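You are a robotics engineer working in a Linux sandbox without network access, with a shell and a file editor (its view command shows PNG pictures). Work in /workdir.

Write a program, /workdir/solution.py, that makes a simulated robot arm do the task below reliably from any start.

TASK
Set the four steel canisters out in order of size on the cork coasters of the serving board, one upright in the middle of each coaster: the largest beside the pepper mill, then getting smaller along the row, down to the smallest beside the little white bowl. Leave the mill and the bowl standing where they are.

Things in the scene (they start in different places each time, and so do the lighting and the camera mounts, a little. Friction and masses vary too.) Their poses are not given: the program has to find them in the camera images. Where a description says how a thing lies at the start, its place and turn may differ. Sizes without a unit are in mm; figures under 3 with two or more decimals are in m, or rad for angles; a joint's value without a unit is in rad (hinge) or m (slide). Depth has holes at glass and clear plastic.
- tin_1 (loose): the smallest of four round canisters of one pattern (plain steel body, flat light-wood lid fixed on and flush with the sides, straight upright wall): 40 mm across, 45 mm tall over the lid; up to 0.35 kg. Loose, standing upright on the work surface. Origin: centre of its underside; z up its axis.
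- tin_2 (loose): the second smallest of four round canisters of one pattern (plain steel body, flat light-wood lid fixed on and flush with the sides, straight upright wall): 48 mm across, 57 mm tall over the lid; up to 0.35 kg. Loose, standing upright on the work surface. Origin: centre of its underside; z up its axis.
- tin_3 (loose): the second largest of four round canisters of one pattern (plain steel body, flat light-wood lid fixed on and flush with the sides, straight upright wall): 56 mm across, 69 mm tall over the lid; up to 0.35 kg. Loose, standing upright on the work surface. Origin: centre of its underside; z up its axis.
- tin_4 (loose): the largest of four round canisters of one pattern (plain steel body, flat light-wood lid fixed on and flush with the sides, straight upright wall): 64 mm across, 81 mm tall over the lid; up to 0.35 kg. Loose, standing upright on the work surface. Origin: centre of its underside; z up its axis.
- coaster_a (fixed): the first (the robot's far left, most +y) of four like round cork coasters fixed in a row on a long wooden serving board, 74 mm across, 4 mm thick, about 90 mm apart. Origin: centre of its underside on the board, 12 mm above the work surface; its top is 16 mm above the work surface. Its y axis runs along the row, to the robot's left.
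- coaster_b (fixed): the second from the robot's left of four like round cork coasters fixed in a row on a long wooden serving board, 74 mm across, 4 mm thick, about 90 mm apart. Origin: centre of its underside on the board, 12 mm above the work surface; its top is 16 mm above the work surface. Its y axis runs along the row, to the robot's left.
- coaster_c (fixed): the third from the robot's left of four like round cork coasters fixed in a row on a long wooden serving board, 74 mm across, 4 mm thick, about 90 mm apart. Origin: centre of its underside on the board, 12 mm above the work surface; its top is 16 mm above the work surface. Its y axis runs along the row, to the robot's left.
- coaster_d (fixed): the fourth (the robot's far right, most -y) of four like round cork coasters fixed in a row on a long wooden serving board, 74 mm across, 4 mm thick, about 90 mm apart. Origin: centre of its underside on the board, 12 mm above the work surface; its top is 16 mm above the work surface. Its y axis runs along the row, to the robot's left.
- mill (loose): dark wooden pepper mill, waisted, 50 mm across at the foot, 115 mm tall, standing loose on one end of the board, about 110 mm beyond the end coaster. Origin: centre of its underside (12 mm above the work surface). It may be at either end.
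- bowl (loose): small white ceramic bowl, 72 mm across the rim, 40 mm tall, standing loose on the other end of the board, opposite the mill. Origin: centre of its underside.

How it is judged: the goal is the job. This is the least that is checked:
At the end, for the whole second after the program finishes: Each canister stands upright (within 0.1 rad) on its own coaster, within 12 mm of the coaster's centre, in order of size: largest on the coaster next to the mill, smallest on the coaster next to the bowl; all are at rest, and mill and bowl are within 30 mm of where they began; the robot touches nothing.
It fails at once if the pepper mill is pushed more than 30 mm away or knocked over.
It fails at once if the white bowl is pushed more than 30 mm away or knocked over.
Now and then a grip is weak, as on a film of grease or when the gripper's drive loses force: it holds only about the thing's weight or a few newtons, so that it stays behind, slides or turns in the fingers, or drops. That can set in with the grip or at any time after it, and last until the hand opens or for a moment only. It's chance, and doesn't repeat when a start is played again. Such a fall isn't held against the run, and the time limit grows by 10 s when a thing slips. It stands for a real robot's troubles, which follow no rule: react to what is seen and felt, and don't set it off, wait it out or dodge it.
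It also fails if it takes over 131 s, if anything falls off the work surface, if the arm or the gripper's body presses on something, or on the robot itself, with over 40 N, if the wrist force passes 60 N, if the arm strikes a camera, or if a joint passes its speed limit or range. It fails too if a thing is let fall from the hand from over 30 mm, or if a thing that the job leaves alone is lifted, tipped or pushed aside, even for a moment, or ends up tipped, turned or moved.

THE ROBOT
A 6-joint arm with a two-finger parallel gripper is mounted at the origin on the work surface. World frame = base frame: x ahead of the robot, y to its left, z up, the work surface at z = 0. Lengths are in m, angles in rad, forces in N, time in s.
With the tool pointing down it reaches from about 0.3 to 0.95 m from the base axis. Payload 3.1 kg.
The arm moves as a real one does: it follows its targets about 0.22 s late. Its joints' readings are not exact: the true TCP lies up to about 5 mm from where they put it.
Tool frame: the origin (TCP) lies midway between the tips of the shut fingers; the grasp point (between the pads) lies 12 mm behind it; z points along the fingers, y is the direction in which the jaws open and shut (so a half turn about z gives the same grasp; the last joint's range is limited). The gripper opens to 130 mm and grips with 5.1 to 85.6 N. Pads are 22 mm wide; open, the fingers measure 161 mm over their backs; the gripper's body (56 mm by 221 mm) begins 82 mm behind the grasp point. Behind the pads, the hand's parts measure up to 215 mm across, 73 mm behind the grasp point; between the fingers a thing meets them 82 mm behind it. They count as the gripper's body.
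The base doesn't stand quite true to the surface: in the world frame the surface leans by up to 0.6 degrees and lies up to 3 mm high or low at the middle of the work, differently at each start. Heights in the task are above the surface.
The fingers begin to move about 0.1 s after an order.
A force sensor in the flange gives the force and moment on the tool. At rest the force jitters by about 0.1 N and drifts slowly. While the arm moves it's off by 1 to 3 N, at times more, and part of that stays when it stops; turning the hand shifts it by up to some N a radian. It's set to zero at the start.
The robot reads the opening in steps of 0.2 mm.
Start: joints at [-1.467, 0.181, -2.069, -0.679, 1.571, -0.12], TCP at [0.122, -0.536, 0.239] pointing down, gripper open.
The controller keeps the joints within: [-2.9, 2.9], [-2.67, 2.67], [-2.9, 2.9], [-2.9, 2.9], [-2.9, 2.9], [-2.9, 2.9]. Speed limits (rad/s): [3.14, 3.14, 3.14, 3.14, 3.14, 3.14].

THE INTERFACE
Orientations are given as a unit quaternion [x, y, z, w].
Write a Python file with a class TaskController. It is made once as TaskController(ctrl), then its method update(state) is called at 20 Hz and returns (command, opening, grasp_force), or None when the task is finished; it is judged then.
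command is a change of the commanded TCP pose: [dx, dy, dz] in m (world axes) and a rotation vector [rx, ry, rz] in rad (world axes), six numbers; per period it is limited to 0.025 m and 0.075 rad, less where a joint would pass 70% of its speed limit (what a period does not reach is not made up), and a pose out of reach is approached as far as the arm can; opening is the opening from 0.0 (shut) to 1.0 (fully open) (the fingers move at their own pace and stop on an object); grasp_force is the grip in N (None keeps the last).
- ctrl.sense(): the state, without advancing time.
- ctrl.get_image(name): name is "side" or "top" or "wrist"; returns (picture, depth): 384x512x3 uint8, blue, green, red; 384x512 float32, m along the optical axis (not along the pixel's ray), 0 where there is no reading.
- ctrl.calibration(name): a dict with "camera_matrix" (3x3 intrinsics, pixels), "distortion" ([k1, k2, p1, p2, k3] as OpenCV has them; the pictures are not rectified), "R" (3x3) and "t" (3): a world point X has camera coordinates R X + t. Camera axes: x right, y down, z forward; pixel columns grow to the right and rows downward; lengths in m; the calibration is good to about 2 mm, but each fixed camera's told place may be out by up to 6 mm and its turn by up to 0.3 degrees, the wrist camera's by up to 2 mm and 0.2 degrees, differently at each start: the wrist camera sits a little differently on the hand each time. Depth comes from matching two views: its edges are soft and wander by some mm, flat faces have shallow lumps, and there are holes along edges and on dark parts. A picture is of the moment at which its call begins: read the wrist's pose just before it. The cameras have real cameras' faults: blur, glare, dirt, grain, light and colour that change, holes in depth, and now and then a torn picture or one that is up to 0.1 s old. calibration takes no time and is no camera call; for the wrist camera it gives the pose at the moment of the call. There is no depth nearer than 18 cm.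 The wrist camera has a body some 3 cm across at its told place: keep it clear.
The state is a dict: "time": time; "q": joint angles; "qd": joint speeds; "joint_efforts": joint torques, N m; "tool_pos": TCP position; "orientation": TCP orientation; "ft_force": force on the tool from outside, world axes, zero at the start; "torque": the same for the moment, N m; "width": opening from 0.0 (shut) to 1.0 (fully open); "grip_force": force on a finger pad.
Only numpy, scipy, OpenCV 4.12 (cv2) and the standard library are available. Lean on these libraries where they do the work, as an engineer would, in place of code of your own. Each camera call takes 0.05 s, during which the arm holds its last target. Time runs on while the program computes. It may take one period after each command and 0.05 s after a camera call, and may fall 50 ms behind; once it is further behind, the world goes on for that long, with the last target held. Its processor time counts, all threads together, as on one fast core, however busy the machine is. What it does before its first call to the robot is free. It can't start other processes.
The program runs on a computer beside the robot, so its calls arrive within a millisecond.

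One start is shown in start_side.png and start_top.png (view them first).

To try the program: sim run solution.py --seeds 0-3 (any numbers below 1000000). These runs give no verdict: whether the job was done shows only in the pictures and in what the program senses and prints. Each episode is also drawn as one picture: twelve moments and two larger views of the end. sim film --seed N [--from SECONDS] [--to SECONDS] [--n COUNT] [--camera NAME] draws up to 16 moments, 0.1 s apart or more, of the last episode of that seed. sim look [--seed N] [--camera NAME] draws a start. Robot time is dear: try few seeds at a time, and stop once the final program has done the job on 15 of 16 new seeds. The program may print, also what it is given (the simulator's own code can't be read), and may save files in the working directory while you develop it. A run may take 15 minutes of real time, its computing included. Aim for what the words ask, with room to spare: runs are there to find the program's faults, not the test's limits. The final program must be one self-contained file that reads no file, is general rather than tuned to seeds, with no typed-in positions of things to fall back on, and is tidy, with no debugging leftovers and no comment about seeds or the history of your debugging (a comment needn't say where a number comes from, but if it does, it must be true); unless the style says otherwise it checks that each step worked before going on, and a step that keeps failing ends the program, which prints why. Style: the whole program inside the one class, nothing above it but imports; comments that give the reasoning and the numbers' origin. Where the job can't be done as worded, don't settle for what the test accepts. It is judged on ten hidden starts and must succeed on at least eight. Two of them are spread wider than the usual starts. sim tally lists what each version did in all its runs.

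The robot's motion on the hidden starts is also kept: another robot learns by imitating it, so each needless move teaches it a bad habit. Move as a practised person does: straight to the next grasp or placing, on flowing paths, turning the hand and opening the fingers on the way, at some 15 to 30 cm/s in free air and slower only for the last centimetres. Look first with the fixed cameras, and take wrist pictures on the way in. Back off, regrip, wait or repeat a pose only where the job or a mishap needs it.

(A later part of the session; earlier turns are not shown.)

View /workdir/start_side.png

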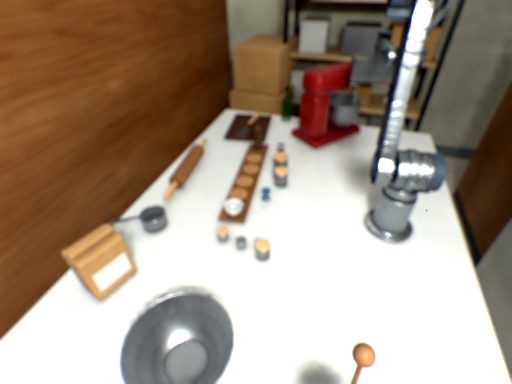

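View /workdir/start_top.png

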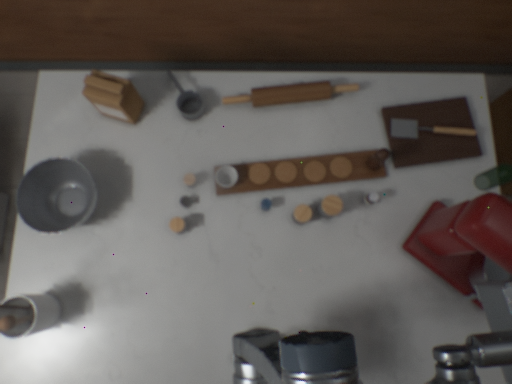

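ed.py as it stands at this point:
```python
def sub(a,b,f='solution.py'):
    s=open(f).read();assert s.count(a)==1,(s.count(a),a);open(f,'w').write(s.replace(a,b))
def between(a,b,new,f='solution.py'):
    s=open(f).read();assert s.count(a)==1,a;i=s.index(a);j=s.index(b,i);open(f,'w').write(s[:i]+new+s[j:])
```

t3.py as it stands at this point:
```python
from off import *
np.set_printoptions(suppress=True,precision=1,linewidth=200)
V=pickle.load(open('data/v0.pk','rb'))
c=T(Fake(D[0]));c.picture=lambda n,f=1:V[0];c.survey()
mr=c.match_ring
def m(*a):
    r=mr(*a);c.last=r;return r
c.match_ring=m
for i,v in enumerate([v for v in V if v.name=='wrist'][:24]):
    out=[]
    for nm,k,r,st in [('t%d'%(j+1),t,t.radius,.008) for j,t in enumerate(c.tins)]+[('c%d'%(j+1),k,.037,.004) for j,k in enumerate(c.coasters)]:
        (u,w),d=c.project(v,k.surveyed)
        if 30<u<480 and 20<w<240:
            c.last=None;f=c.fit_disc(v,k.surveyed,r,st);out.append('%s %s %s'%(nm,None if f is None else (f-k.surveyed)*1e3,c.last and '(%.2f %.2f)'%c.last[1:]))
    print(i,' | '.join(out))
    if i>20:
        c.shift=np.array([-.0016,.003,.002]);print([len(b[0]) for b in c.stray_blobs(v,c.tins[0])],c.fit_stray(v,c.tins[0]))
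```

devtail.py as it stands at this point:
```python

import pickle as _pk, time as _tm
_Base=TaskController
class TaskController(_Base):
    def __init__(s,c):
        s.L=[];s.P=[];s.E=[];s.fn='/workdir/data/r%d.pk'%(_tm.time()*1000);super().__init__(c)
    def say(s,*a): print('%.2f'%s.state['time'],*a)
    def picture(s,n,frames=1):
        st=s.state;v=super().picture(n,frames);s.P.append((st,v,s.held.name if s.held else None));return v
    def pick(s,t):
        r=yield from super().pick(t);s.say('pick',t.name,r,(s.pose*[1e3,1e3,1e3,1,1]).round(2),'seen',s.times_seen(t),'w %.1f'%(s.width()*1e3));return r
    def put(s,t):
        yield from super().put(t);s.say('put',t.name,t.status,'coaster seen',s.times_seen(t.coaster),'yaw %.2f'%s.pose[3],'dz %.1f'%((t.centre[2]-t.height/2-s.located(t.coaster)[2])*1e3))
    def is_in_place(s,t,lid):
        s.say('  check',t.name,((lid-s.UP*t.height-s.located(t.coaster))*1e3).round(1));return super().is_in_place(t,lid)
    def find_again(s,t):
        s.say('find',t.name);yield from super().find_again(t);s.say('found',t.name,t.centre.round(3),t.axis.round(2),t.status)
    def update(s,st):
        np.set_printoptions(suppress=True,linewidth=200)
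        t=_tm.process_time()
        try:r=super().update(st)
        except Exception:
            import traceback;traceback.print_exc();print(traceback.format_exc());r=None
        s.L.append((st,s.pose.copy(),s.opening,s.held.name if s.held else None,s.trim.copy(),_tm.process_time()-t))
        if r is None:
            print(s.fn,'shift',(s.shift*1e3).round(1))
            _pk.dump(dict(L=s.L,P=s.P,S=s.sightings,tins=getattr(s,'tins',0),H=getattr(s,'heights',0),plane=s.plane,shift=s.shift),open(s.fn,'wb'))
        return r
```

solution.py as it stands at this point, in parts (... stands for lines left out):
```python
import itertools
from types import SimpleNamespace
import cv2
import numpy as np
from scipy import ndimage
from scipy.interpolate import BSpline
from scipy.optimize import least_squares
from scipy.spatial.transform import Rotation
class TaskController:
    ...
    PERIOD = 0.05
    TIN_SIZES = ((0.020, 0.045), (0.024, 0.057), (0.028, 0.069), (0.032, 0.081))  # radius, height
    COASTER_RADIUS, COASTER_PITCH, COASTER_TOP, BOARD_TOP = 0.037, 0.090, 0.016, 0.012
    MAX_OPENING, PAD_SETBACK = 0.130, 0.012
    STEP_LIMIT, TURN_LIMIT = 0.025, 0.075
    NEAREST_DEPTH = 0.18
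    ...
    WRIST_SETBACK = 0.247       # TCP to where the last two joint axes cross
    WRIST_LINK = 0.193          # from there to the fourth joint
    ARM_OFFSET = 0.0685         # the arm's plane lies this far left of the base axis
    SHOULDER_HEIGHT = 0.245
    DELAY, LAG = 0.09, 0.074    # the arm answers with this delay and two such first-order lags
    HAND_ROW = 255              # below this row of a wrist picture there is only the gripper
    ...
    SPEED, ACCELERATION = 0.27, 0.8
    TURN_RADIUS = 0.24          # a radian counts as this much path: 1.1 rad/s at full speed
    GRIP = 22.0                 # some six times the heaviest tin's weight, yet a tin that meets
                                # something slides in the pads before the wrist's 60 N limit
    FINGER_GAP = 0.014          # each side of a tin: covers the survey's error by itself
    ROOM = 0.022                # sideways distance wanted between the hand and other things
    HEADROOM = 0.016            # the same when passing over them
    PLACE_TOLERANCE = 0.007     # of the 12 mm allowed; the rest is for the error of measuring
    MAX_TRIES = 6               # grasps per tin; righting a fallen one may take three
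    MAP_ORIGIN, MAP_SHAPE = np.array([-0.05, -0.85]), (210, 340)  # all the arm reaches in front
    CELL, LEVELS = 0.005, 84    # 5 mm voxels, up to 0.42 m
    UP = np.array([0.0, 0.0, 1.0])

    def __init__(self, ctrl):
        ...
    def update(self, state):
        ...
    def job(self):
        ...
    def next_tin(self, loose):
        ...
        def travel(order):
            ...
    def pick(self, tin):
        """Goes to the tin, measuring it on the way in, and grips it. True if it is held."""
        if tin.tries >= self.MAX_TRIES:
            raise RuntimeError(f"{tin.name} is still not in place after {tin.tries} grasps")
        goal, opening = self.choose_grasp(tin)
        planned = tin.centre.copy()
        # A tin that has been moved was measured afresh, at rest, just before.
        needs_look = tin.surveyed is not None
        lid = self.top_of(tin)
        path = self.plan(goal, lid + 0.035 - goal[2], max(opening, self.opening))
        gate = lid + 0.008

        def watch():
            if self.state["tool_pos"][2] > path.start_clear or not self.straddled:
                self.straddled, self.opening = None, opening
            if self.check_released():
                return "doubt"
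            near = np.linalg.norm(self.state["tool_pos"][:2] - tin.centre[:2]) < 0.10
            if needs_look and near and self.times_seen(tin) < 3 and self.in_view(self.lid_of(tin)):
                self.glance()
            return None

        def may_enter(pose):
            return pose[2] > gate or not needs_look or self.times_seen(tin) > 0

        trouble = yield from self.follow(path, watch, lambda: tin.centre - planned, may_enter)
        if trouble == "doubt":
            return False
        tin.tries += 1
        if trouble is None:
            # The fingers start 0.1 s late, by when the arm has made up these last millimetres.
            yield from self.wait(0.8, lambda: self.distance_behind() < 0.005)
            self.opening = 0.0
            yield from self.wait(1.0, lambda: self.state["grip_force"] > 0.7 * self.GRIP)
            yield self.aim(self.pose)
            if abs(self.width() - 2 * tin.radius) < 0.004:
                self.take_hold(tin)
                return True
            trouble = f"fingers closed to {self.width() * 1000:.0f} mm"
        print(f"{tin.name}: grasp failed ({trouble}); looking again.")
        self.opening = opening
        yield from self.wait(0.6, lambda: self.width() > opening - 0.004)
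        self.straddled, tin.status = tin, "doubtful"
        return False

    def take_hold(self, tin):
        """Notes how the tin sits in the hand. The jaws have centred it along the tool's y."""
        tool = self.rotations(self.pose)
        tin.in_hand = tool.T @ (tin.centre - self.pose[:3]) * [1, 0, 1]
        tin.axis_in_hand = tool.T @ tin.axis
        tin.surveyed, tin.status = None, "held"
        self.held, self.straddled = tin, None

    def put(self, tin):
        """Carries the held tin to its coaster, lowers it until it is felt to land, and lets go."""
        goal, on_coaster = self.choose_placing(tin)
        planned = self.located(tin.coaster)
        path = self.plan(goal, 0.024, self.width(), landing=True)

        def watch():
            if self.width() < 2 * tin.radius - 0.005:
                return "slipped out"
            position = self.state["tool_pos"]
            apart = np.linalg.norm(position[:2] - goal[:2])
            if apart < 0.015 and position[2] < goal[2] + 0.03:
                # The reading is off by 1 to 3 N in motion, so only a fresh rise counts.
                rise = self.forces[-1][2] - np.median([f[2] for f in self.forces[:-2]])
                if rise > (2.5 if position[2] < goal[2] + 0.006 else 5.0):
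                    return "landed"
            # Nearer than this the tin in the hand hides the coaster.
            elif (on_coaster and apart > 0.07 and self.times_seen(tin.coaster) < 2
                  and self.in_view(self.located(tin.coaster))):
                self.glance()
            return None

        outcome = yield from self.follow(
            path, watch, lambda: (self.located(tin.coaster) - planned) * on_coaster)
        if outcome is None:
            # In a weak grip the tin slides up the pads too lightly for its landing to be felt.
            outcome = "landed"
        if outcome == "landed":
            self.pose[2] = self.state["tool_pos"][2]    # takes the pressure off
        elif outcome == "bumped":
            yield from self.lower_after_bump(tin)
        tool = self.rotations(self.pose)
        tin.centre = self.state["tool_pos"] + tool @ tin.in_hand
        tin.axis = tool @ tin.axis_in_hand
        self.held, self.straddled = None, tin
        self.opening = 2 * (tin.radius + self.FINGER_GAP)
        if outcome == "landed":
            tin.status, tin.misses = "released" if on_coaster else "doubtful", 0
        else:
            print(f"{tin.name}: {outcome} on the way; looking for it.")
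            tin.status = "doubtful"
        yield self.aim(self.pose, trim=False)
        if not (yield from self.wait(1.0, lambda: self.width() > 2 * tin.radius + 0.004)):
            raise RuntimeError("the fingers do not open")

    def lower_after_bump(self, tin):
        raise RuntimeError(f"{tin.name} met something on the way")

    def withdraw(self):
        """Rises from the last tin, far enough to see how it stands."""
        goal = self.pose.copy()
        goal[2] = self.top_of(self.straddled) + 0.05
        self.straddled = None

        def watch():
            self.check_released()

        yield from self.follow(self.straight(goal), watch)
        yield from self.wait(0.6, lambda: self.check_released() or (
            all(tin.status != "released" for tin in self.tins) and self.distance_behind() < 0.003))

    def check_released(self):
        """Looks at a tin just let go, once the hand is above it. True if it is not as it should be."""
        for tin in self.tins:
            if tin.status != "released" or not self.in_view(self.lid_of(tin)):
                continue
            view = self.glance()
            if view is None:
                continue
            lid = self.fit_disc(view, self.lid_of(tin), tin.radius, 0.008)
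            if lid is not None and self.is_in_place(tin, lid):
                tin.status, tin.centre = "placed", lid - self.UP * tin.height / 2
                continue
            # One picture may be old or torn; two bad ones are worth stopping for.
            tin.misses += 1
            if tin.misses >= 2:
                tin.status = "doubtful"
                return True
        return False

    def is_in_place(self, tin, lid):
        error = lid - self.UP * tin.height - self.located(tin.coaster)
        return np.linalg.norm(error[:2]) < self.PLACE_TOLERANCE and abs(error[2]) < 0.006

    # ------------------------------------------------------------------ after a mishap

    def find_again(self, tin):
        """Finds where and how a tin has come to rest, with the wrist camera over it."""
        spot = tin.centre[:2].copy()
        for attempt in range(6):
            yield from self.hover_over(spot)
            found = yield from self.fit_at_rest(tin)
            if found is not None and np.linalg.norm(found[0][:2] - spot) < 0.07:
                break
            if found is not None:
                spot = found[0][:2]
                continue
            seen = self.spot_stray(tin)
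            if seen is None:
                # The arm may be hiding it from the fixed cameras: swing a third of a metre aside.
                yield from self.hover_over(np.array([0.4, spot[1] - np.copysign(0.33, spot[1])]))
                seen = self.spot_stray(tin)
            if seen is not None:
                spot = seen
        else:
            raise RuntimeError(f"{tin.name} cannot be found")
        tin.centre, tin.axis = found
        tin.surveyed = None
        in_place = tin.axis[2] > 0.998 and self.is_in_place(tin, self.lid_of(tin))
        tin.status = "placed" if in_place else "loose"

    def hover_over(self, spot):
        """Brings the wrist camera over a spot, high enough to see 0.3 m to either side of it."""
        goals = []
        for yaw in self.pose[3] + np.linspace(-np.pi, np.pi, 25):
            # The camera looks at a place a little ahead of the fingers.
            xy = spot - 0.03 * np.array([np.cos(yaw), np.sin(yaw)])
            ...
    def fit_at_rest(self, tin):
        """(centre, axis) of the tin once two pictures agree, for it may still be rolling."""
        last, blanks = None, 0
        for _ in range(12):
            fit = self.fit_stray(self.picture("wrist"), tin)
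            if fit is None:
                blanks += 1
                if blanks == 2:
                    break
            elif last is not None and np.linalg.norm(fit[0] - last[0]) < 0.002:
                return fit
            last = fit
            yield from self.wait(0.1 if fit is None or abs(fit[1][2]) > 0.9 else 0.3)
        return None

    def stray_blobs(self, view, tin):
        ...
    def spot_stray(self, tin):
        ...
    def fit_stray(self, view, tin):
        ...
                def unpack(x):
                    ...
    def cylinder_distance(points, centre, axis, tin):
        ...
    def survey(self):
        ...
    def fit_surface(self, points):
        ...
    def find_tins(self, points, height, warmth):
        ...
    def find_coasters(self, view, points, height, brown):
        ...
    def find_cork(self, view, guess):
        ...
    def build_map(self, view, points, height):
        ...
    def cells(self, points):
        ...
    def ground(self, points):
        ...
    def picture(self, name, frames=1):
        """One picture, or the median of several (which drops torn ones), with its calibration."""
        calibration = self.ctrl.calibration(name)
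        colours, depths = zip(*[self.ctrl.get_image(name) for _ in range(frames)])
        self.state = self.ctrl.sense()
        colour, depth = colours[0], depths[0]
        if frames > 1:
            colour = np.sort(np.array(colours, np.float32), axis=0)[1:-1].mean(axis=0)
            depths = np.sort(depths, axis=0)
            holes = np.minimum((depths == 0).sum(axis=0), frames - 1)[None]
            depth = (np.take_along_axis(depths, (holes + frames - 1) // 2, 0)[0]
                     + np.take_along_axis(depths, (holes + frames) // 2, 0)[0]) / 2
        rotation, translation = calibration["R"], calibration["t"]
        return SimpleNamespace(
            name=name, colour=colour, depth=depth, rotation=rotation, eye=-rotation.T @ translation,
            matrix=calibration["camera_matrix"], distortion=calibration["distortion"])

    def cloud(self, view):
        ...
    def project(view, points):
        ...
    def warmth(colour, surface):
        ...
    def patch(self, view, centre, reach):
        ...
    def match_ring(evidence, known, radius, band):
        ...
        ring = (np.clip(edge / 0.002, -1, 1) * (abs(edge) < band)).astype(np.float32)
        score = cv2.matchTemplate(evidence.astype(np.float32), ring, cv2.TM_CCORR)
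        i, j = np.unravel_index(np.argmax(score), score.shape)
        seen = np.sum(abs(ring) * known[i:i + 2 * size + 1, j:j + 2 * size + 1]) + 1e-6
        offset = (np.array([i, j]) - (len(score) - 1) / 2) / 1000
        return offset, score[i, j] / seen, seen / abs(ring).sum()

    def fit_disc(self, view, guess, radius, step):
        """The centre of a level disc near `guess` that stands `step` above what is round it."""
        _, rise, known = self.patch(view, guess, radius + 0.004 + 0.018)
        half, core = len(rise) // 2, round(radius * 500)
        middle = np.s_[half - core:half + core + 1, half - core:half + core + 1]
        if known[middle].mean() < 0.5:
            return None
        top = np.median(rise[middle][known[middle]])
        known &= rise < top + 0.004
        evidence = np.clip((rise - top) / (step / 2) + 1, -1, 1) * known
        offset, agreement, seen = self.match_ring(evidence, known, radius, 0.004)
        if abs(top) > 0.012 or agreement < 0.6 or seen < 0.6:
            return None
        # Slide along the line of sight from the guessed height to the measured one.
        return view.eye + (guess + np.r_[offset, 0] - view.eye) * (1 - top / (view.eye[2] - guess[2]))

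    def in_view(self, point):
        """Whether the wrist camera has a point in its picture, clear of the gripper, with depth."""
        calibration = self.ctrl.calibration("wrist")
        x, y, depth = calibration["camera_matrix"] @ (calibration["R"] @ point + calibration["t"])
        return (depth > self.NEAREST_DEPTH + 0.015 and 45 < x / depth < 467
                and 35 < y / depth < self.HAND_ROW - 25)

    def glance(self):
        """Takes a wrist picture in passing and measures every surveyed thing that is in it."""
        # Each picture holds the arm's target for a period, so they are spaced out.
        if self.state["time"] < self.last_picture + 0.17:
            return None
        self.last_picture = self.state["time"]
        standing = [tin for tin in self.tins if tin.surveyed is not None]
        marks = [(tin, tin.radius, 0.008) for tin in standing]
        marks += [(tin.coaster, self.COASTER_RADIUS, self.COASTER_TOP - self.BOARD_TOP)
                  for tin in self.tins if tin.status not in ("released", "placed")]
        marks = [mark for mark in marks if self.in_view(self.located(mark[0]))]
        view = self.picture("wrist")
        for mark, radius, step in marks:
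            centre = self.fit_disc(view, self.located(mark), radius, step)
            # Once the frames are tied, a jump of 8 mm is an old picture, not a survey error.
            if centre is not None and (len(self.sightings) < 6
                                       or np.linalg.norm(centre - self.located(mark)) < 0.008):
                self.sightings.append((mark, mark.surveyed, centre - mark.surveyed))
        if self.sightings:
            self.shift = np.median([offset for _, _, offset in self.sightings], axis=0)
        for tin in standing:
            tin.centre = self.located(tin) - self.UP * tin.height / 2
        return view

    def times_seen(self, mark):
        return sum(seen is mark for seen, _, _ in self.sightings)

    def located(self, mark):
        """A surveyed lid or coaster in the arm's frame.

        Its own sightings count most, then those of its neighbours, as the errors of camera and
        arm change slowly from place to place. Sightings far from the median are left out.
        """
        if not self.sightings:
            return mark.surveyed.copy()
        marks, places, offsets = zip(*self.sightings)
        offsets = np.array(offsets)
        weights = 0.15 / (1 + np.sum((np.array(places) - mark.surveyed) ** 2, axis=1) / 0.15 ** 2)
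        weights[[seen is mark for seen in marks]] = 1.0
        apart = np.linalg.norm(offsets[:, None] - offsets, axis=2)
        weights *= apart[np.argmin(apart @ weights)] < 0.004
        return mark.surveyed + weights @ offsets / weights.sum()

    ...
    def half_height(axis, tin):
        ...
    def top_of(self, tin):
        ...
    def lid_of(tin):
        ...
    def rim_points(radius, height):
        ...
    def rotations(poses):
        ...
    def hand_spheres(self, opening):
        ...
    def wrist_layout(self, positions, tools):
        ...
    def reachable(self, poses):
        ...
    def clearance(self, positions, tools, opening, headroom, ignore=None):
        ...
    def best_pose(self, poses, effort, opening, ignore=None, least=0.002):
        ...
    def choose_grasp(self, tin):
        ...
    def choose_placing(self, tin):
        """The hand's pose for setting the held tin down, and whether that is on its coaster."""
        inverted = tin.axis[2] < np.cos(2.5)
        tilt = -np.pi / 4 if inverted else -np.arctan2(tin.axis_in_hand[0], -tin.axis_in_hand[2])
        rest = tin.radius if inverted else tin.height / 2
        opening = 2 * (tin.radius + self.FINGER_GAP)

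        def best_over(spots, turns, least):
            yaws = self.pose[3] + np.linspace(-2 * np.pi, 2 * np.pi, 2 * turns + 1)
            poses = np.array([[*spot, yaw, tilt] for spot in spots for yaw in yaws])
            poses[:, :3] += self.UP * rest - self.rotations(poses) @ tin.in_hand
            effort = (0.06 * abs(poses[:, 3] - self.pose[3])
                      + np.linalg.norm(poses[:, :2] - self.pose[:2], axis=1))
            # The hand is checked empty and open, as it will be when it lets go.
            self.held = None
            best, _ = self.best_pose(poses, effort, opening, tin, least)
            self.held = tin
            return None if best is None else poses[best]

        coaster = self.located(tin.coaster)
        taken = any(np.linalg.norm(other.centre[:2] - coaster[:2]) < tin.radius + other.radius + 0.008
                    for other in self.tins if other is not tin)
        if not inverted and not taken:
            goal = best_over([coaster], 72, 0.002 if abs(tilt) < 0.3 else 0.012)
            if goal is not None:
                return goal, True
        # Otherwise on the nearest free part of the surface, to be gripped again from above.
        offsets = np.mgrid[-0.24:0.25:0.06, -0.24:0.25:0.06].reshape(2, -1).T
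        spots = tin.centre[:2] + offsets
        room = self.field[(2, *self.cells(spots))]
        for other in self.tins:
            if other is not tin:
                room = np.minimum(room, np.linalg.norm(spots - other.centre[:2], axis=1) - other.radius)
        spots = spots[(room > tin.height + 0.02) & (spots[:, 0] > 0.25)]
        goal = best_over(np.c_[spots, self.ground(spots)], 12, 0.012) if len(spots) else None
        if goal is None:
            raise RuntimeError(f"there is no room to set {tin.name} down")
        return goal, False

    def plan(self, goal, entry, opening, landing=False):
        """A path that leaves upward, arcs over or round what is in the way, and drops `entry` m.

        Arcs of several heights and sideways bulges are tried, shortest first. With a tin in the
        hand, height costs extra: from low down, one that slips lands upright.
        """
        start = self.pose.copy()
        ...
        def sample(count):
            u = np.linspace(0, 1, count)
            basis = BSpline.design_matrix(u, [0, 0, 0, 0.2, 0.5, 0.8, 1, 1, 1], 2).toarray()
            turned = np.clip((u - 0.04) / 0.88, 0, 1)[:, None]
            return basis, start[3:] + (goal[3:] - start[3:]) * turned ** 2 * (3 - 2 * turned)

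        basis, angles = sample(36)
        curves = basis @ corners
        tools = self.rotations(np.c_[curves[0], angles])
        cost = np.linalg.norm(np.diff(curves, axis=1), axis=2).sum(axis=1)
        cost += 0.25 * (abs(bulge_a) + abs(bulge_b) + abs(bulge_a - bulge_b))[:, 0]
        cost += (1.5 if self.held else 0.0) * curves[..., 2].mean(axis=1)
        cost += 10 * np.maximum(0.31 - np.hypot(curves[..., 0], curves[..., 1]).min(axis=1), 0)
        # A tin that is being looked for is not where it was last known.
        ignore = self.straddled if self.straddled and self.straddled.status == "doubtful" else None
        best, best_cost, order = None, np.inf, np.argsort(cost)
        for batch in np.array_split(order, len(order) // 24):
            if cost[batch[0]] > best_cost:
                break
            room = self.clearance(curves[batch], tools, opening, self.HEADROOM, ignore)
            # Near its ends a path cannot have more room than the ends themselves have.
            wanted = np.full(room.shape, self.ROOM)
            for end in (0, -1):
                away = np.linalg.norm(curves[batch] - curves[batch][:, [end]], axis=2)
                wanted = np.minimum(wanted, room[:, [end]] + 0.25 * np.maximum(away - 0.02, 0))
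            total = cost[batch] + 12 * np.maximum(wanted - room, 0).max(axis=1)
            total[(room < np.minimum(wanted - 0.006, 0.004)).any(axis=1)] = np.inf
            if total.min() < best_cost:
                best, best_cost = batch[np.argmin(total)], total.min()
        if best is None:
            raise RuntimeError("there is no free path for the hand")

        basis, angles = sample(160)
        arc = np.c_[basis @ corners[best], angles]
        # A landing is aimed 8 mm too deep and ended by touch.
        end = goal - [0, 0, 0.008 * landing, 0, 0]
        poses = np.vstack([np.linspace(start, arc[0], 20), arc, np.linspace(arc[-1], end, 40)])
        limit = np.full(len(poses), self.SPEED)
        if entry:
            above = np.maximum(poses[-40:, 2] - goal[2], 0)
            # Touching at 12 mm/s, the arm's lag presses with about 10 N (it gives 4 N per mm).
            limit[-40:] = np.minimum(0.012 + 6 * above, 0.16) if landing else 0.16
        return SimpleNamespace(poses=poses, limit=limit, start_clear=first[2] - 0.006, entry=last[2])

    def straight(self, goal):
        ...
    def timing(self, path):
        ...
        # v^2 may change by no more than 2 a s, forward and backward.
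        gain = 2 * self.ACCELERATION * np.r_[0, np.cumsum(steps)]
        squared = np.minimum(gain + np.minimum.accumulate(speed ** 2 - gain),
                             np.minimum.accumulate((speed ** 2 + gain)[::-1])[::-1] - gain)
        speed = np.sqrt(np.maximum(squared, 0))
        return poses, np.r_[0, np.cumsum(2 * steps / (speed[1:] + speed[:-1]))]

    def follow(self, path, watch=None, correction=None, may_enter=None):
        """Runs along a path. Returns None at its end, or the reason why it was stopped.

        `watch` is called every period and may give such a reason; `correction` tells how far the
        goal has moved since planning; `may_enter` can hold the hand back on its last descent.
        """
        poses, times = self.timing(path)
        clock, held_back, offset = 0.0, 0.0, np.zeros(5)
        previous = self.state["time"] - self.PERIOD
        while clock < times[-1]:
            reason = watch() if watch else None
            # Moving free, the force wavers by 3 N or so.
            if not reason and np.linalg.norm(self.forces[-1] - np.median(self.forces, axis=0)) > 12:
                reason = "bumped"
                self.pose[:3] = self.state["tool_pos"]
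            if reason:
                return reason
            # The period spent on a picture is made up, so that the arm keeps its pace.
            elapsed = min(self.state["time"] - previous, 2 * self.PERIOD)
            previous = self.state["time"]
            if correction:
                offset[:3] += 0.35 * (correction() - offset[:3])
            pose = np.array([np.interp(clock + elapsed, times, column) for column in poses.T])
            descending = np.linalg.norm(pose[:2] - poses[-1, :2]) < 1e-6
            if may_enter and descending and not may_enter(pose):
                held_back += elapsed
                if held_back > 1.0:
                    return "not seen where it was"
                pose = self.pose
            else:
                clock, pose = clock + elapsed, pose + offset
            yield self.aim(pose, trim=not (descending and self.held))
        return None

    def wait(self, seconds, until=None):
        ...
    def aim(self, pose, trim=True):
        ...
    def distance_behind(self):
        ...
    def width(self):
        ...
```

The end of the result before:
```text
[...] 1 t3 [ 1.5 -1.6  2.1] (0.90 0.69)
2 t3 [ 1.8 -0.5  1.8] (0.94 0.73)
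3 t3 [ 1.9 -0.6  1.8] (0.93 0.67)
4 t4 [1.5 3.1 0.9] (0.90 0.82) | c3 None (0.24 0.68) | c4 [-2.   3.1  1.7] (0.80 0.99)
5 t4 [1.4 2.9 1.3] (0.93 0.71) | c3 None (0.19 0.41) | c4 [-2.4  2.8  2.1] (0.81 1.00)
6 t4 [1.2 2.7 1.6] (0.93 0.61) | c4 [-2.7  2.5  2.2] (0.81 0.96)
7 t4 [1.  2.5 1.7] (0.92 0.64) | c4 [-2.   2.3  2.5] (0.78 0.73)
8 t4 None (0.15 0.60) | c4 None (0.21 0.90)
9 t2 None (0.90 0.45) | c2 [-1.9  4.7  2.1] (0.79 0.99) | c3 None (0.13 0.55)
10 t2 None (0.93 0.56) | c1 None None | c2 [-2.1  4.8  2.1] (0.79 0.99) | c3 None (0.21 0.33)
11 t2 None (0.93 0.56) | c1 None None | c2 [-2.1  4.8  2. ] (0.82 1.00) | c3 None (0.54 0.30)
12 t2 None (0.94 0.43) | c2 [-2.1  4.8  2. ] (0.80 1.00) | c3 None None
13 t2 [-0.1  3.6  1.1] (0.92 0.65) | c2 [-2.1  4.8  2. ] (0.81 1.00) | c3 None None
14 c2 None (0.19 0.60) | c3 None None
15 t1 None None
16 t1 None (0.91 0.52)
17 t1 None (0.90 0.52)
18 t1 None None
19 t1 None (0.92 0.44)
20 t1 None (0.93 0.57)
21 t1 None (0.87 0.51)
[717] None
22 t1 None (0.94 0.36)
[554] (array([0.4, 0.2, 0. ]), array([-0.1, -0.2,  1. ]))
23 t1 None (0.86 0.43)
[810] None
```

```bash
cd /workdir; python3 - <<'E'
from ed import *
between('    def fit_disc(','    def in_view(','''    def fit_disc(self, view, guess, radius, step):
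        """The centre of a level disc near `guess` that stands `step` above what is round it.

        A third of its rim is enough, so a coaster can be measured under a tin.
        """
        colour, rise, known = self.patch(view, guess, radius + 0.004 + 0.018)
        half = len(rise) // 2
        spread = np.hypot(*np.mgrid[-half:half + 1, -half:half + 1]) / 1000
        face = known & (spread < radius) & (abs(rise) < 0.012)
        if face.sum() < 120:
            return None
        top = np.percentile(rise[face], 60)
        holes, known = ~known, known & (rise < top + 0.004)
        evidence = np.clip((rise - top) / (step / 2) + 1, -1, 1) * known
        # Bright light riddles the depth with holes. Where wood stands out from a pale surround,
        # colour speaks for them.
        warmth = (colour[..., 2] - colour[..., 0]) / (colour.sum(axis=2) + 1)
        inner = np.median(warmth[face & (abs(rise - top) < 0.003)])
        outer = np.percentile(warmth[spread > radius + 0.012], 75)
        if inner > outer + 0.05:
            holes &= colour.any(axis=2)
            evidence[holes] = np.clip((2 * warmth[holes] - inner - outer) / (inner - outer), -1, 1)
            known |= holes
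        offset, agreement, seen = self.match_ring(evidence, known, radius, 0.004)
        if agreement < 0.65 or seen < 0.33:
            return None
        # Slide along the line of sight from the guessed height to the measured one.
        return view.eye + (guess + np.r_[offset, 0] - view.eye) * (1 - top / (view.eye[2] - guess[2]))

''')
sub('self.fit_stray(self.picture("wrist"), tin)','self.fit_stray(self.picture("wrist", 3), tin)')
E
cat >> t3.py <<'E'
W=[v for v in V if v.name=='wrist']
class F2(Fake):
    def calibration(s,n): v=W[21];return dict(R=v.rotation,t=-v.rotation@v.eye,camera_matrix=v.matrix,distortion=v.distortion)
    def get_image(s,n): v=W[21+next(s.i)%14];return v.colour,v.depth
c.ctrl=F2(D[0]);del c.picture
import solution
ls=solution.least_squares
def l(*a,**k):
    f=ls(*a,**k);print('   ',(f.x*1e3),np.minimum(abs(f.fun),.005).mean()*1e3,np.median(abs(f.fun))*1e3,f.nfev);return f
solution.least_squares=l
for k in range(4):
    t=time.time();r=c.fit_stray(c.picture('wrist',3),c.tins[0]);print(r and (r[0]*1e3,r[1]*100),time.time()-t)
r=pickle.load(open('data/r1799216409588.pk','rb'))
c.picture=lambda n,f=1:r['P'][0][1];c.shift*=0;c.rays={};c.survey()
for st,v,h in r['P'][1:]:
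    out=[]
    for nm,k,R,stp in [('t%d'%(j+1),t,t.radius,.008) for j,t in enumerate(c.tins)]+[('c%d'%(j+1),k,.037,.004) for j,k in enumerate(c.coasters)]:
        (u,w),d=c.project(v,k.surveyed)
        if 30<u<480 and 20<w<240:
            c.last=None;f=c.fit_disc(v,k.surveyed+r['shift'],R,stp);out.append('%s %s %s'%(nm,None if f is None else (f-k.surveyed)*1e3,c.last and '(%.2f %.2f)'%c.last[1:]))
    print('%.2f'%st['time'],h,' | '.join(out))
E
python3 t3.py
```

```text
0 t3 [ 1.  -1.7  2.5] (0.81 0.98)
1 t3 [ 1.5 -1.6  2.3] (0.87 0.98)
2 t3 [ 1.8 -0.6  2.1] (0.91 1.00)
3 t3 [ 1.8 -0.7  2. ] (0.91 1.00)
4 t4 [1.7 3.2 1.1] (0.88 1.00) | c3 [-0.1  2.7  1.3] (0.79 0.48) | c4 [-1.9  3.1  1.8] (0.80 0.99)
5 t4 [2.4 2.9 1.5] (0.86 1.00) | c3 [0.6 2.3 1.8] (0.76 0.60) | c4 [-2.4  2.7  2.2] (0.81 1.00)
6 t4 [2.2 1.7 1.7] (0.88 1.00) | c4 [-2.7  2.5  2.4] (0.80 0.96)
7 t4 [2.  1.5 1.9] (0.90 1.00) | c4 [-2.   2.3  2.5] (0.78 0.73)
8 t4 None None | c4 [-2.1  1.7  1.3] (0.76 0.41)
9 t2 [1.  3.5 1.2] (0.86 1.00) | c2 [-2.   4.6  2.2] (0.79 0.99) | c3 [-0.9  3.4  2.2] (0.78 0.65)
10 t2 [-0.1  4.6  1.3] (0.87 1.00) | c1 [-0.1  4.1  2. ] (0.80 0.37) | c2 [-2.1  4.8  2.1] (0.79 0.99) | c3 [-1.1  3.6  2.3] (0.75 0.62)
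11 t2 [-0.1  4.6  1.2] (0.89 1.00) | c1 [-0.3  4.   2.1] (0.82 0.40) | c2 [-2.2  4.8  2.1] (0.82 1.00) | c3 [-1.2  3.7  2.4] (0.77 0.53)
12 t2 [-0.1  3.6  1.2] (0.87 1.00) | c2 [-2.2  4.8  2.1] (0.80 1.00) | c3 [-1.2  3.7  2.3] (0.78 0.52)
13 t2 [-0.1  4.5  1.2] (0.92 1.00) | c2 [-2.2  4.8  2.1] (0.81 1.00) | c3 [-1.3  3.7  2.3] (0.79 0.52)
14 c2 [-2.1  4.7  1.3] (0.81 0.53) | c3 [-0.   3.2  1.5] (0.81 0.46)
15 t1 [-2.   2.9  0.3] (0.71 0.99)
16 t1 [-2.   3.8  0.8] (0.88 1.00)
17 t1 [-3.   2.8  0.7] (0.91 1.00)
18 t1 [-3.   3.8  0.6] (0.91 1.00)
19 t1 [-3.   2.8  0.6] (0.90 1.00)
20 t1 [-3.   2.8  0.6] (0.90 1.00)
21 t1 [-2.1  3.9  1.1] (0.88 1.00)
[717] None
22 t1 [-2.   3.9  0.9] (0.89 1.00)
[554] (array([0.4, 0.2, 0. ]), array([-0.1, -0.2,  1. ]))
23 t1 [-2.   3.9  0.9] (0.87 1.00)
[810] None
    [407.8 240.8  28.5 -27.   -7.2] 0.8598649966079313 0.4978968175871016 12
    [407.8 240.8  28.5 -93.6 -65.2] 0.8598619958230864 0.4979019585948166 15
(array([407.8, 238.8,  28.5]), array([  0.,   0., 100.])) 0.09751248359680176
    [410.6 245.1  27.6  -9.6   4.5] 0.6714597354663498 0.4080569905549163 11
    [ 410.4  245.1   27.6 -127.8  -75.4] 0.6726634545608844 0.4262071963352307 11
(array([411.6, 243.1,  27.6]), array([  0.,   0., 100.])) 0.09142184257507324
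    [411.2 245.5  27.6   6.8 -13.7] 0.7366534791832238 0.43688755465895285 10
    [411.2 245.5  27.6 139.9  93.3] 0.736655982517924 0.43686227084380885 15
(array([412.2, 243.5,  27.6]), array([  0.,   0., 100.])) 0.09253072738647461
    [409.1 246.   27.2 -14.2   4.4] 0.6690558044104262 0.42845364982839473 8
    [ 409.2  246.    27.2 -133.3  -77.8] 0.6680857842419567 0.4279505525032652 11
(array([411.2, 244. ,  27.3]), array([  0.,   0., 100.])) 0.08996129035949707
2.13 None t2 [ 9.7 -9.8  4.3] (0.69 0.99)
2.33 None t2 [ 9.9 -9.6  4.1] (0.88 1.00)
2.53 None t2 [10.  -8.5  3.9] (0.88 1.00)
7.23 None t1 [10.7 -2.2  1.9] (0.88 1.00) | c2 [10.1 -2.   2.4] (0.81 0.46) | c3 [ 8.1 -4.1  2.6] (0.78 0.99)
8.03 None t1 [ 9.1 -3.   2.6] (0.88 1.00) | t4 [10.8 -2.7  1.5] (0.67 1.00) | c1 [ 7.9 -3.2  2.9] (0.79 0.55) | c2 [ 9.6 -3.2  3.4] (0.75 0.72) | c3 [ 7.5 -4.   3.4] (0.77 1.00)
8.23 None t1 [ 8.  -2.   2.9] (0.85 0.79) | t4 [11.  -2.8  1.7] (0.84 0.99) | c1 [ 8.7 -4.3  3.1] (0.73 0.87) | c2 [ 8.3 -3.3  3.6] (0.76 0.74) | c3 [ 7.3 -3.9  3.6] (0.76 0.98)
8.43 None t4 [10.1 -2.8  1.7] (0.88 1.00) | c1 [ 7.7 -4.3  3. ] (0.78 1.00) | c2 [ 8.2 -3.3  3.6] (0.76 0.73)
8.63 None t4 [10.1 -3.8  1.6] (0.89 1.00)
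8.83 None t4 [10.1 -3.7  1.6] (0.89 1.00)
10.83 canister 4 t1 [10.1 -4.1  2.3] (0.87 1.00) | t3 [12.  -3.2  2.2] (0.84 1.00) | c3 [ 8.9 -4.2  3. ] (0.78 1.00) | c4 [ 7.8 -3.9  3.3] (0.77 0.99)
11.03 canister 4 t1 [11.  -4.   2.2] (0.88 1.00) | t3 [11.9 -4.2  2.1] (0.86 1.00) | c3 [ 9.  -4.2  2.9] (0.78 0.42) | c4 [ 7.9 -4.   3.3] (0.79 1.00)
12.78 None t3 [12.7 -5.   2.1] (0.86 1.00) | c4 [ 9.1 -4.3  3.6] (0.80 0.44)
13.33 None t3 [12.1 -6.1  2.6] (0.87 1.00) | c4 [ 8.4 -5.6  4.3] (0.73 0.54)
13.53 None t3 [11.2 -6.1  2.8] (0.76 1.00) | c4 [ 8.  -5.7  4.5] (0.72 0.60)
13.73 None t3 [11.1 -6.2  2.9] (0.89 1.00) | c4 [ 8.5 -5.9  4.9] (0.69 0.61)
13.93 None t3 [11.1 -6.1  2.7] (0.89 1.00) | c4 [ 8.2 -6.   5. ] (0.66 0.61)
17.68 None t1 [10.8 -4.   2. ] (0.90 1.00) | c3 [ 9.1 -4.2  3. ] (0.80 0.51) | c4 None (0.79 0.32)
20.78 canister 1 c1 [ 6.1 -3.8  2.2] (0.80 0.84) | c2 [ 7.1 -3.1  2.5] (0.80 0.67) | c3 [ 7.1 -4.1  2.8] (0.80 0.46) | c4 [ 5.7 -3.4  4. ] (0.72 0.47)
22.68 None c1 [ 4.9 -1.9  1.7] (0.80 0.57) | c2 [ 7.  -2.2  2. ] (0.80 0.66) | c3 [ 6.1 -3.1  2.5] (0.78 0.62)
```

```bash
cd /workdir; python3 - <<'E'
from ed import *
between('    def take_hold(','    def withdraw(','''    def take_hold(self, tin):
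        """Notes how the tin sits in the hand. The jaws have centred it along the tool's y."""
        tool = self.rotations(self.pose)
        tin.in_hand = tool.T @ (tin.centre - self.pose[:3]) * [1, 0, 1]
        tin.axis_in_hand = tool.T @ tin.axis
        tin.gripped = (tin.in_hand, tin.axis_in_hand)
        tin.surveyed, tin.status = None, "held"
        self.held, self.straddled = tin, None
        # Only from above does the wrist camera see the lid of a tin in the hand.
        from_above = tin.axis_in_hand[2] < -0.95
        tin.lid_at_grip = self.fit_held_lid(self.picture("wrist"), tin) if from_above else None
        tin.slips = [np.zeros(2)] * 2

    def put(self, tin):
        """Takes the held tin to its coaster, or failing that to a free spot, and lets it go."""
        for bumps in range(3):
            outcome, on_coaster = yield from self.carry(tin, 0.02 * bumps)
            if outcome != "bumped":
                break
            # It must hang lower than thought: ease back the way it came, and go higher.
            print(f"{tin.name} touched something on the way; lifting it clear.")
            yield from self.back_off()
        else:
            raise RuntimeError(f"{tin.name} keeps meeting something on the way")
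        tool = self.rotations(self.pose)
        tin.centre = self.state["tool_pos"] + tool @ tin.in_hand
        tin.axis = tool @ tin.axis_in_hand
        self.held, self.straddled = None, tin
        self.opening = 2 * (tin.radius + self.FINGER_GAP)
        if outcome == "slipped out":
            print(f"{tin.name} slipped out of the fingers; looking for it.")
            tin.status = "doubtful"
        else:
            self.pose[2] = self.state["tool_pos"][2]    # takes the pressure off
            tin.status, tin.misses = "released" if on_coaster else "doubtful", 0
        yield self.aim(self.pose, trim=False)
        if not (yield from self.wait(1.0, lambda: self.width() > 2 * tin.radius + 0.004)):
            raise RuntimeError("the fingers do not open")

    def carry(self, tin, extra_height):
        """Carries the tin and lowers it until it lands. Returns (outcome, whether on its coaster)."""
        goal, on_coaster = self.choose_placing(tin)
        rest = goal[:3] + self.rotations(goal) @ tin.in_hand - self.located(tin.coaster) * on_coaster
        carried_tilt = self.upright_tilt(tin)
        path = self.plan(goal, 0.028 + extra_height, self.width(), landing=0.008 + extra_height)

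        def correction():
            """Keeps the tin, not the hand, on course as it slips and as the coaster is seen better."""
            pose = goal + [0, 0, 0, 0, self.upright_tilt(tin) - carried_tilt]
            pose[:3] = rest + self.located(tin.coaster) * on_coaster - self.rotations(pose) @ tin.in_hand
            return pose - goal

        def watch():
            if self.width() < 2 * tin.radius - 0.005:
                return "slipped out"
            above = self.state["tool_pos"] - (goal + correction())[:3]
            if np.linalg.norm(above[:2]) < 0.008 and above[2] < 0.03 + extra_height:
                # The reading is off by 1 to 3 N in motion, so only a fresh rise counts.
                rise = self.forces[-1][2] - np.median([force[2] for force in self.forces[:-2]])
                return "landed" if rise > (2.5 if above[2] < 0.006 else 5.0) else None
            view = self.glance(0.3)
            if view and tin.lid_at_grip is not None:
                self.track_slip(view, tin)
            return None

        # In a weak grip the tin slides up the pads too lightly for its landing to be felt. The
        # path ends below where it lands, so it is down by then in any case.
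        outcome = yield from self.follow(path, watch, correction)
        if outcome is None:
            yield from self.wait(0.3)
        return outcome or "landed", on_coaster

    def back_off(self):
        """Retreats 15 mm against the last motion, and 25 mm upward."""
        back = self.lagged[1, :3] - self.lagged[0, :3]
        goal = self.pose + np.r_[0.015 * back / (np.linalg.norm(back) + 1e-9) + 0.025 * self.UP, 0, 0]
        yield from self.follow(self.straight(goal), guarded=False)
        yield from self.wait(0.3)

    def slipped(self, tin, slide, turn):
        """(centre, axis) in the hand of a tin that slid along its axis and turned about the pads."""
        centre, axis = tin.gripped
        pads = np.array([0, 0, -self.PAD_SETBACK])
        spin = Rotation.from_rotvec([0, turn, 0])
        return pads + spin.apply(centre - slide * axis - pads), spin.apply(axis)

    def fit_held_lid(self, view, tin):
        """(slide, turn) that best fits the lid's outline in colour; it is too near for depth."""
        slides, turns = np.arange(-0.012, 0.046, 0.001), np.arange(-0.6, 0.61, 0.03)
        # The far side of the lid is behind the gripper's body.
        angles = np.radians(np.arange(-110, 111, 10))
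        position, tool = view.tool
        rims = []
        for turn in turns:
            centre, axis = self.slipped(tin, 0.0, turn)
            spokes = np.outer(np.cos(angles), np.cross(axis, [0, 1, 0])) + np.outer(np.sin(angles), [0, 1, 0])
            lids = centre + np.outer(tin.height / 2 - slides, axis)
            rims.append([lids[:, None] + spokes * (tin.radius + gap) for gap in (-0.001, 0.001)])
        pixels, _ = self.project(view, position + np.array(rims) @ tool.T)
        colour = cv2.GaussianBlur(view.colour, (5, 5), 0).astype(np.float32)
        warmth = (colour[..., 2] - colour[..., 0]) / (colour.sum(axis=2) + 1)
        samples = cv2.remap(warmth, pixels.reshape(-1, len(angles), 2).astype(np.float32), None,
                            cv2.INTER_LINEAR).reshape(pixels.shape[:-1])
        score = np.clip(samples[:, 0] - samples[:, 1], -0.08, 0.08).mean(axis=-1)
        i, j = np.unravel_index(np.argmax(score), score.shape)
        return np.array([slides[j], turns[i]]) if score[i, j] > 0.02 else None

    def track_slip(self, view, tin):
        """Updates how the tin sits in the hand if the lid is seen to have moved."""
        lid = self.fit_held_lid(view, tin)
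        if lid is None:
            return
        tin.slips.append(lid - tin.lid_at_grip)

    @staticmethod
    def upright_tilt(tin):
        """The hand's tilt at which the tin it holds is upright."""
        return -np.arctan2(tin.axis_in_hand[0], -tin.axis_in_hand[2])

''')
sub("-np.pi / 4 if inverted else -np.arctan2(tin.axis_in_hand[0], -tin.axis_in_hand[2])","-np.pi / 4 if inverted else self.upright_tilt(tin)")
sub("landing=False):","landing=0.0):")
sub('''        # A landing is aimed 8 mm too deep and ended by touch.
        end = goal - [0, 0, 0.008 * landing, 0, 0]''','''        # A landing is aimed too deep and ended by touch.
        end = goal - [0, 0, 0.008 * (landing > 0), 0, 0]''')
sub("above = np.maximum(poses[-40:, 2] - goal[2], 0)","above = np.maximum(poses[-40:, 2] - goal[2] - landing + 0.008, 0)")
sub("may_enter=None):","may_enter=None, guarded=True):")
sub("if not reason and np.linalg","if guarded and not reason and np.linalg")
sub("offset[:3] += 0.35 * (correction() - offset[:3])","offset += 0.35 * (correction() - offset)")
sub("lambda: tin.centre - planned, may","lambda: np.r_[tin.centre - planned, 0, 0], may")
sub('''            yield self.aim(self.pose)
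            if abs(self.w''','''            if abs(self.w''')
sub('''        calibration = self.ctrl.calibration(name)
        colours''','''        calibration, before = self.ctrl.calibration(name), self.ctrl.sense()
        colours''')
sub('''distortion=calibration["distortion"])''','''distortion=calibration["distortion"],
            tool=(before["tool_pos"], Rotation.from_quat(before["orientation"]).as_matrix()))''')
sub("def glance(self):","def glance(self, spacing=0.2):")
sub("self.last_picture + 0.17:","self.last_picture + spacing - self.PERIOD / 2:")
between('''        marks += [(tin.coaster''','''        view = self.picture("wrist")
        for mark''','''        marks += [(coaster, self.COASTER_RADIUS, self.COASTER_TOP - self.BOARD_TOP)
                  for coaster in self.coasters]
        marks = [mark for mark in marks if self.in_view(self.located(mark[0]))]
''')
sub("self.sightings.append((mark, mark.surveyed, centre - mark.surveyed))","self.sightings.append((mark, view.tool[0], centre - mark.surveyed))")
between("        Its own sightings count most","        apart = np.linalg.norm(offsets",'''        Its own sightings count most, for the survey's error differs a little from thing to thing.
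        So do those made with the hand near it, for the arm's error changes from place to place.
        Sightings far from the weighted median are left out.
        """
        if not self.sightings:
            return mark.surveyed.copy()
        marks, hands, offsets = zip(*self.sightings)
        offsets = np.array(offsets)
        weights = 1 / (1 + np.sum((np.array(hands) - mark.surveyed)[:, :2] ** 2, axis=1) / 0.1 ** 2)
        weights[[seen is not mark for seen in marks]] *= 0.1
''')
sub('''            if lid is not None and self.is_in_place(tin, lid):''','''            if lid is not None and self.is_in_place(tin, lid):''')
sub("PLACE_TOLERANCE = 0.007","PLACE_TOLERANCE = 0.008")
sub('''    def picture(s,n,frames=1):
        st=s.state;v=super().picture(n,frames);s.P.append((st,v,s.held.name if s.held else None));return v''','''    def picture(s,n,frames=1):
        st=s.state;v=super().picture(n,frames)
        if len(s.P)<100:s.P.append((st,SimpleNamespace(**{**vars(v),'depth':(np.minimum(v.depth,3)*2e4).astype(np.uint16),'colour':cv2.imencode('.jpg',v.colour.astype(np.uint8),[1,97])[1]}),s.held.name if s.held else None))
        return v''','devtail.py')
sub("*1e3))\n    def is_in","*1e3),'lid0',t.lid_at_grip,' '.join('%d/%d'%(a*1e3,b*100) for a,b in np.round(t.slips[2:],4)))\n    def is_in",'devtail.py')
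E
cat >> lib.py <<'E'
def load(f):
    r=pickle.load(open(f,'rb'))
    for _,v,_ in r['P']: v.depth=v.depth.astype(np.float32)/2e4;v.colour=cv2.imdecode(v.colour,1)
    return r
E
rm data/r*.pk; cat solution.py devtail.py > dev.py && sim run dev.py --seeds 2-5
```

```text
seed 2: ran (22.62 s, 0.23 s of it while the program computed)
  peaks (forces smoothed over 0.04 s; joint_speed as a share of its limit): {'wrist_N': 8.65, 'joint_speed': 0.23}
  printed:
    3.52 pick canister 1 True [ 470.44 -234.01   14.96   -1.43    0.  ] seen 2 w 39.4
    5.42 put canister 1 released coaster seen 4 yaw -1.43 dz 1.7 lid0 [0.004 0.   ] 0/0 0/0 0/0 0/0 -1/0
    6.03   check canister 1 [0.9 0.3 0.2]
    7.83 pick canister 3 True [ 452.25 -133.96   29.94   -1.43    0.  ] seen 3 w 55.5
    9.97 put canister 3 released coaster seen 0 yaw -1.43 dz 0.4 lid0 [0.003 0.   ] 0/0 0/0 0/0 0/0 1/3
    10.62   check canister 3 [ 2.2 -0.4  0.1]
    12.97 pick canister 4 True [423.18 261.76  40.14  -1.43   0.  ] seen 2 w 63.5
    15.57 put canister 4 released coaster seen 3 yaw -1.43 dz 1.6 lid0 [0.005 0.06 ] -1/0 -2/0 -1/0 -2/0 -1/0 -1/0 -2/0
    16.43   check canister 4 [1.1 4.5 0.2]
    17.98 pick canister 2 True [491.68 153.76  24.96  -1.43   0.  ] seen 5 w 47.5
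    20.38 put canister 2 released coaster seen 9 yaw -1.43 dz 1.5 lid0 [ 0.004 -0.03 ] 0/0 0/0 0/0 -1/-3 -1/-3 0/0
    20.98   check canister 2 [0.9 1.2 0. ]
    Done: all four canisters were seen standing on their coasters.
    /workdir/data/r1799216626050.pk shift [-4.5  3.2  0.6]
seed 3: ran (24.09 s, 0.29 s of it while the program computed)
  peaks (forces smoothed over 0.04 s; joint_speed as a share of its limit): {'wrist_N': 7.88, 'joint_speed': 0.25}
  printed:
    3.48 pick canister 4 True [ 395.92 -215.14   36.74   -0.82    0.  ] seen 3 w 63.5
    6.47 put canister 4 released coaster seen 1 yaw -0.82 dz 1.8 lid0 [0.007 0.   ] 0/0 0/0 0/0 -2/-3 -3/-3 -3/-3 -4/-3 -4/-3
    7.12   check canister 4 [ 2.2 -1.1  0.4]
    9.07 pick canister 3 True [432.14 135.88  30.53  -0.82   0.  ] seen 3 w 55.5
    11.28 put canister 3 released coaster seen 7 yaw -0.91 dz 0.9 lid0 [ 0.004 -0.03 ] 0/0 0/0 0/0 0/0 -1/0 -1/0
    11.93   check canister 3 [ 1.9 -1.9 -0.2]
    14.07 pick canister 2 True [518.74 337.38  24.95  -0.91   0.  ] seen 2 w 47.5
    17.14 put canister 2 released coaster seen 12 yaw -0.91 dz 1.0 lid0 [0.004 0.09 ] -2/-3 -2/-3 0/0 0/0 0/0 -1/-3 -1/-3 -2/-3 -2/-3
    17.74   check canister 2 [ 0.   0.3 -0.1]
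    19.79 pick canister 1 True [ 553.17 -274.04   16.7    -0.82    0.  ] seen 3 w 39.4
    21.84 put canister 1 released coaster seen 7 yaw -0.82 dz 0.9 lid0 [ 0.003 -0.18 ] 0/0 0/0 1/0 -1/-3 -1/0
    22.39   check canister 1 [ 2.5 -3.6 -0.2]
    Done: all four canisters were seen standing on their coasters.
    /workdir/data/r1799216626051.pk shift [1.2 7.2 3.4]
seed 4: ran (23.13 s, 0.23 s of it while the program computed)
  peaks (forces smoothed over 0.04 s; joint_speed as a share of its limit): {'wrist_N': 9.46, 'joint_speed': 0.26}
  printed:
    3.68 pick canister 4 True [ 545.86 -346.13   41.     -1.52    0.  ] seen 3 w 63.5
    5.93 put canister 4 released coaster seen 0 yaw -1.52 dz 1.2 lid0 [0.004 0.06 ] 0/0 0/0 0/0 1/0 5/3 5/3
    6.78   check canister 4 [ 4.6 -4.2  0.2]
    8.48 pick canister 3 True [455.28 -26.71  33.2   -1.52   0.  ] seen 3 w 55.5
    10.53 put canister 3 released coaster seen 6 yaw -1.52 dz 1.1 lid0 [0.002 0.   ] 0/0 1/0 0/0 1/0 1/0
    11.18   check canister 3 [ 0.7 -0.6 -0.1]
    14.03 pick canister 1 True [430.8  407.27  18.2   -1.52   0.  ] seen 2 w 39.4
    16.58 put canister 1 released coaster seen 3 yaw -1.52 dz 0.8 lid0 [0.001 0.03 ] 0/0 0/0 0/0 0/0 0/0 0/0 0/0
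    17.18   check canister 1 [ 0.8  3.4 -0.1]
    18.88 pick canister 2 True [493.72 155.37  25.45  -1.52   0.  ] seen 3 w 47.5
    20.88 put canister 2 released coaster seen 8 yaw -1.52 dz 1.2 lid0 [0.003 0.03 ] 0/0 0/0 0/0 0/0 0/0
    21.48   check canister 2 [1.6 0.7 0. ]
    Done: all four canisters were seen standing on their coasters.
    /workdir/data/r1799216626114.pk shift [6.8 4.4 5.7]
seed 5: ran (23.28 s, 0.28 s of it while the program computed)
  peaks (forces smoothed over 0.04 s; joint_speed as a share of its limit): {'wrist_N': 12.11, 'joint_speed': 0.25}
  printed:
    3.28 pick canister 3 True [ 351.73 -244.01   28.47   -1.43    0.  ] seen 3 w 55.5
    6.23 put canister 3 released coaster seen 1 yaw -1.43 dz 4.7 lid0 [0.008 0.06 ] -1/0 2/0 3/0 4/3 2/0 2/0 0/0 1/0 -1/0
    6.88   check canister 3 [ 4.1 -1.   0.2]
    8.63 pick canister 2 True [467.9  143.8   25.04  -1.43   0.  ] seen 2 w 47.4
    10.73 put canister 2 released coaster seen 7 yaw -1.43 dz 1.8 lid0 [0.007 0.03 ] 0/0 0/0 0/0 0/0 0/0
    11.33   check canister 2 [ 0.8  1.7 -0.1]
    13.03 pick canister 4 True [518.44 -43.03  37.94  -1.43   0.  ] seen 3 w 63.5
    15.38 put canister 4 released coaster seen 2 yaw -1.43 dz 0.8 lid0 [ 0.006 -0.03 ] 0/0 0/0 0/0 0/0 0/0 0/0
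    16.23   check canister 4 [ 1.3 -2.6  0.2]
    18.08 pick canister 1 True [543.27 308.82  19.6   -1.     0.  ] seen 3 w 39.4
    21.03 put canister 1 released coaster seen 12 yaw -1.00 dz 1.0 lid0 [0.006 0.12 ] -1/-3 -1/-3 0/0 0/0 0/-3 -1/-6 -2/-3 1/3
    21.58   check canister 1 [ 0.9  4.  -0.3]
    Done: all four canisters were seen standing on their coasters.
    /workdir/data/r1799216626049.pk shift [4.1 2.5 4.9]
seed 2 drawn, picture: /workdir/pics/film_19_2.png
seed 3 drawn, picture: /workdir/pics/film_19_3.png
seed 4 drawn, picture: /workdir/pics/film_19_4.png
seed 5 drawn, picture: /workdir/pics/film_19_5.png
4 run
```

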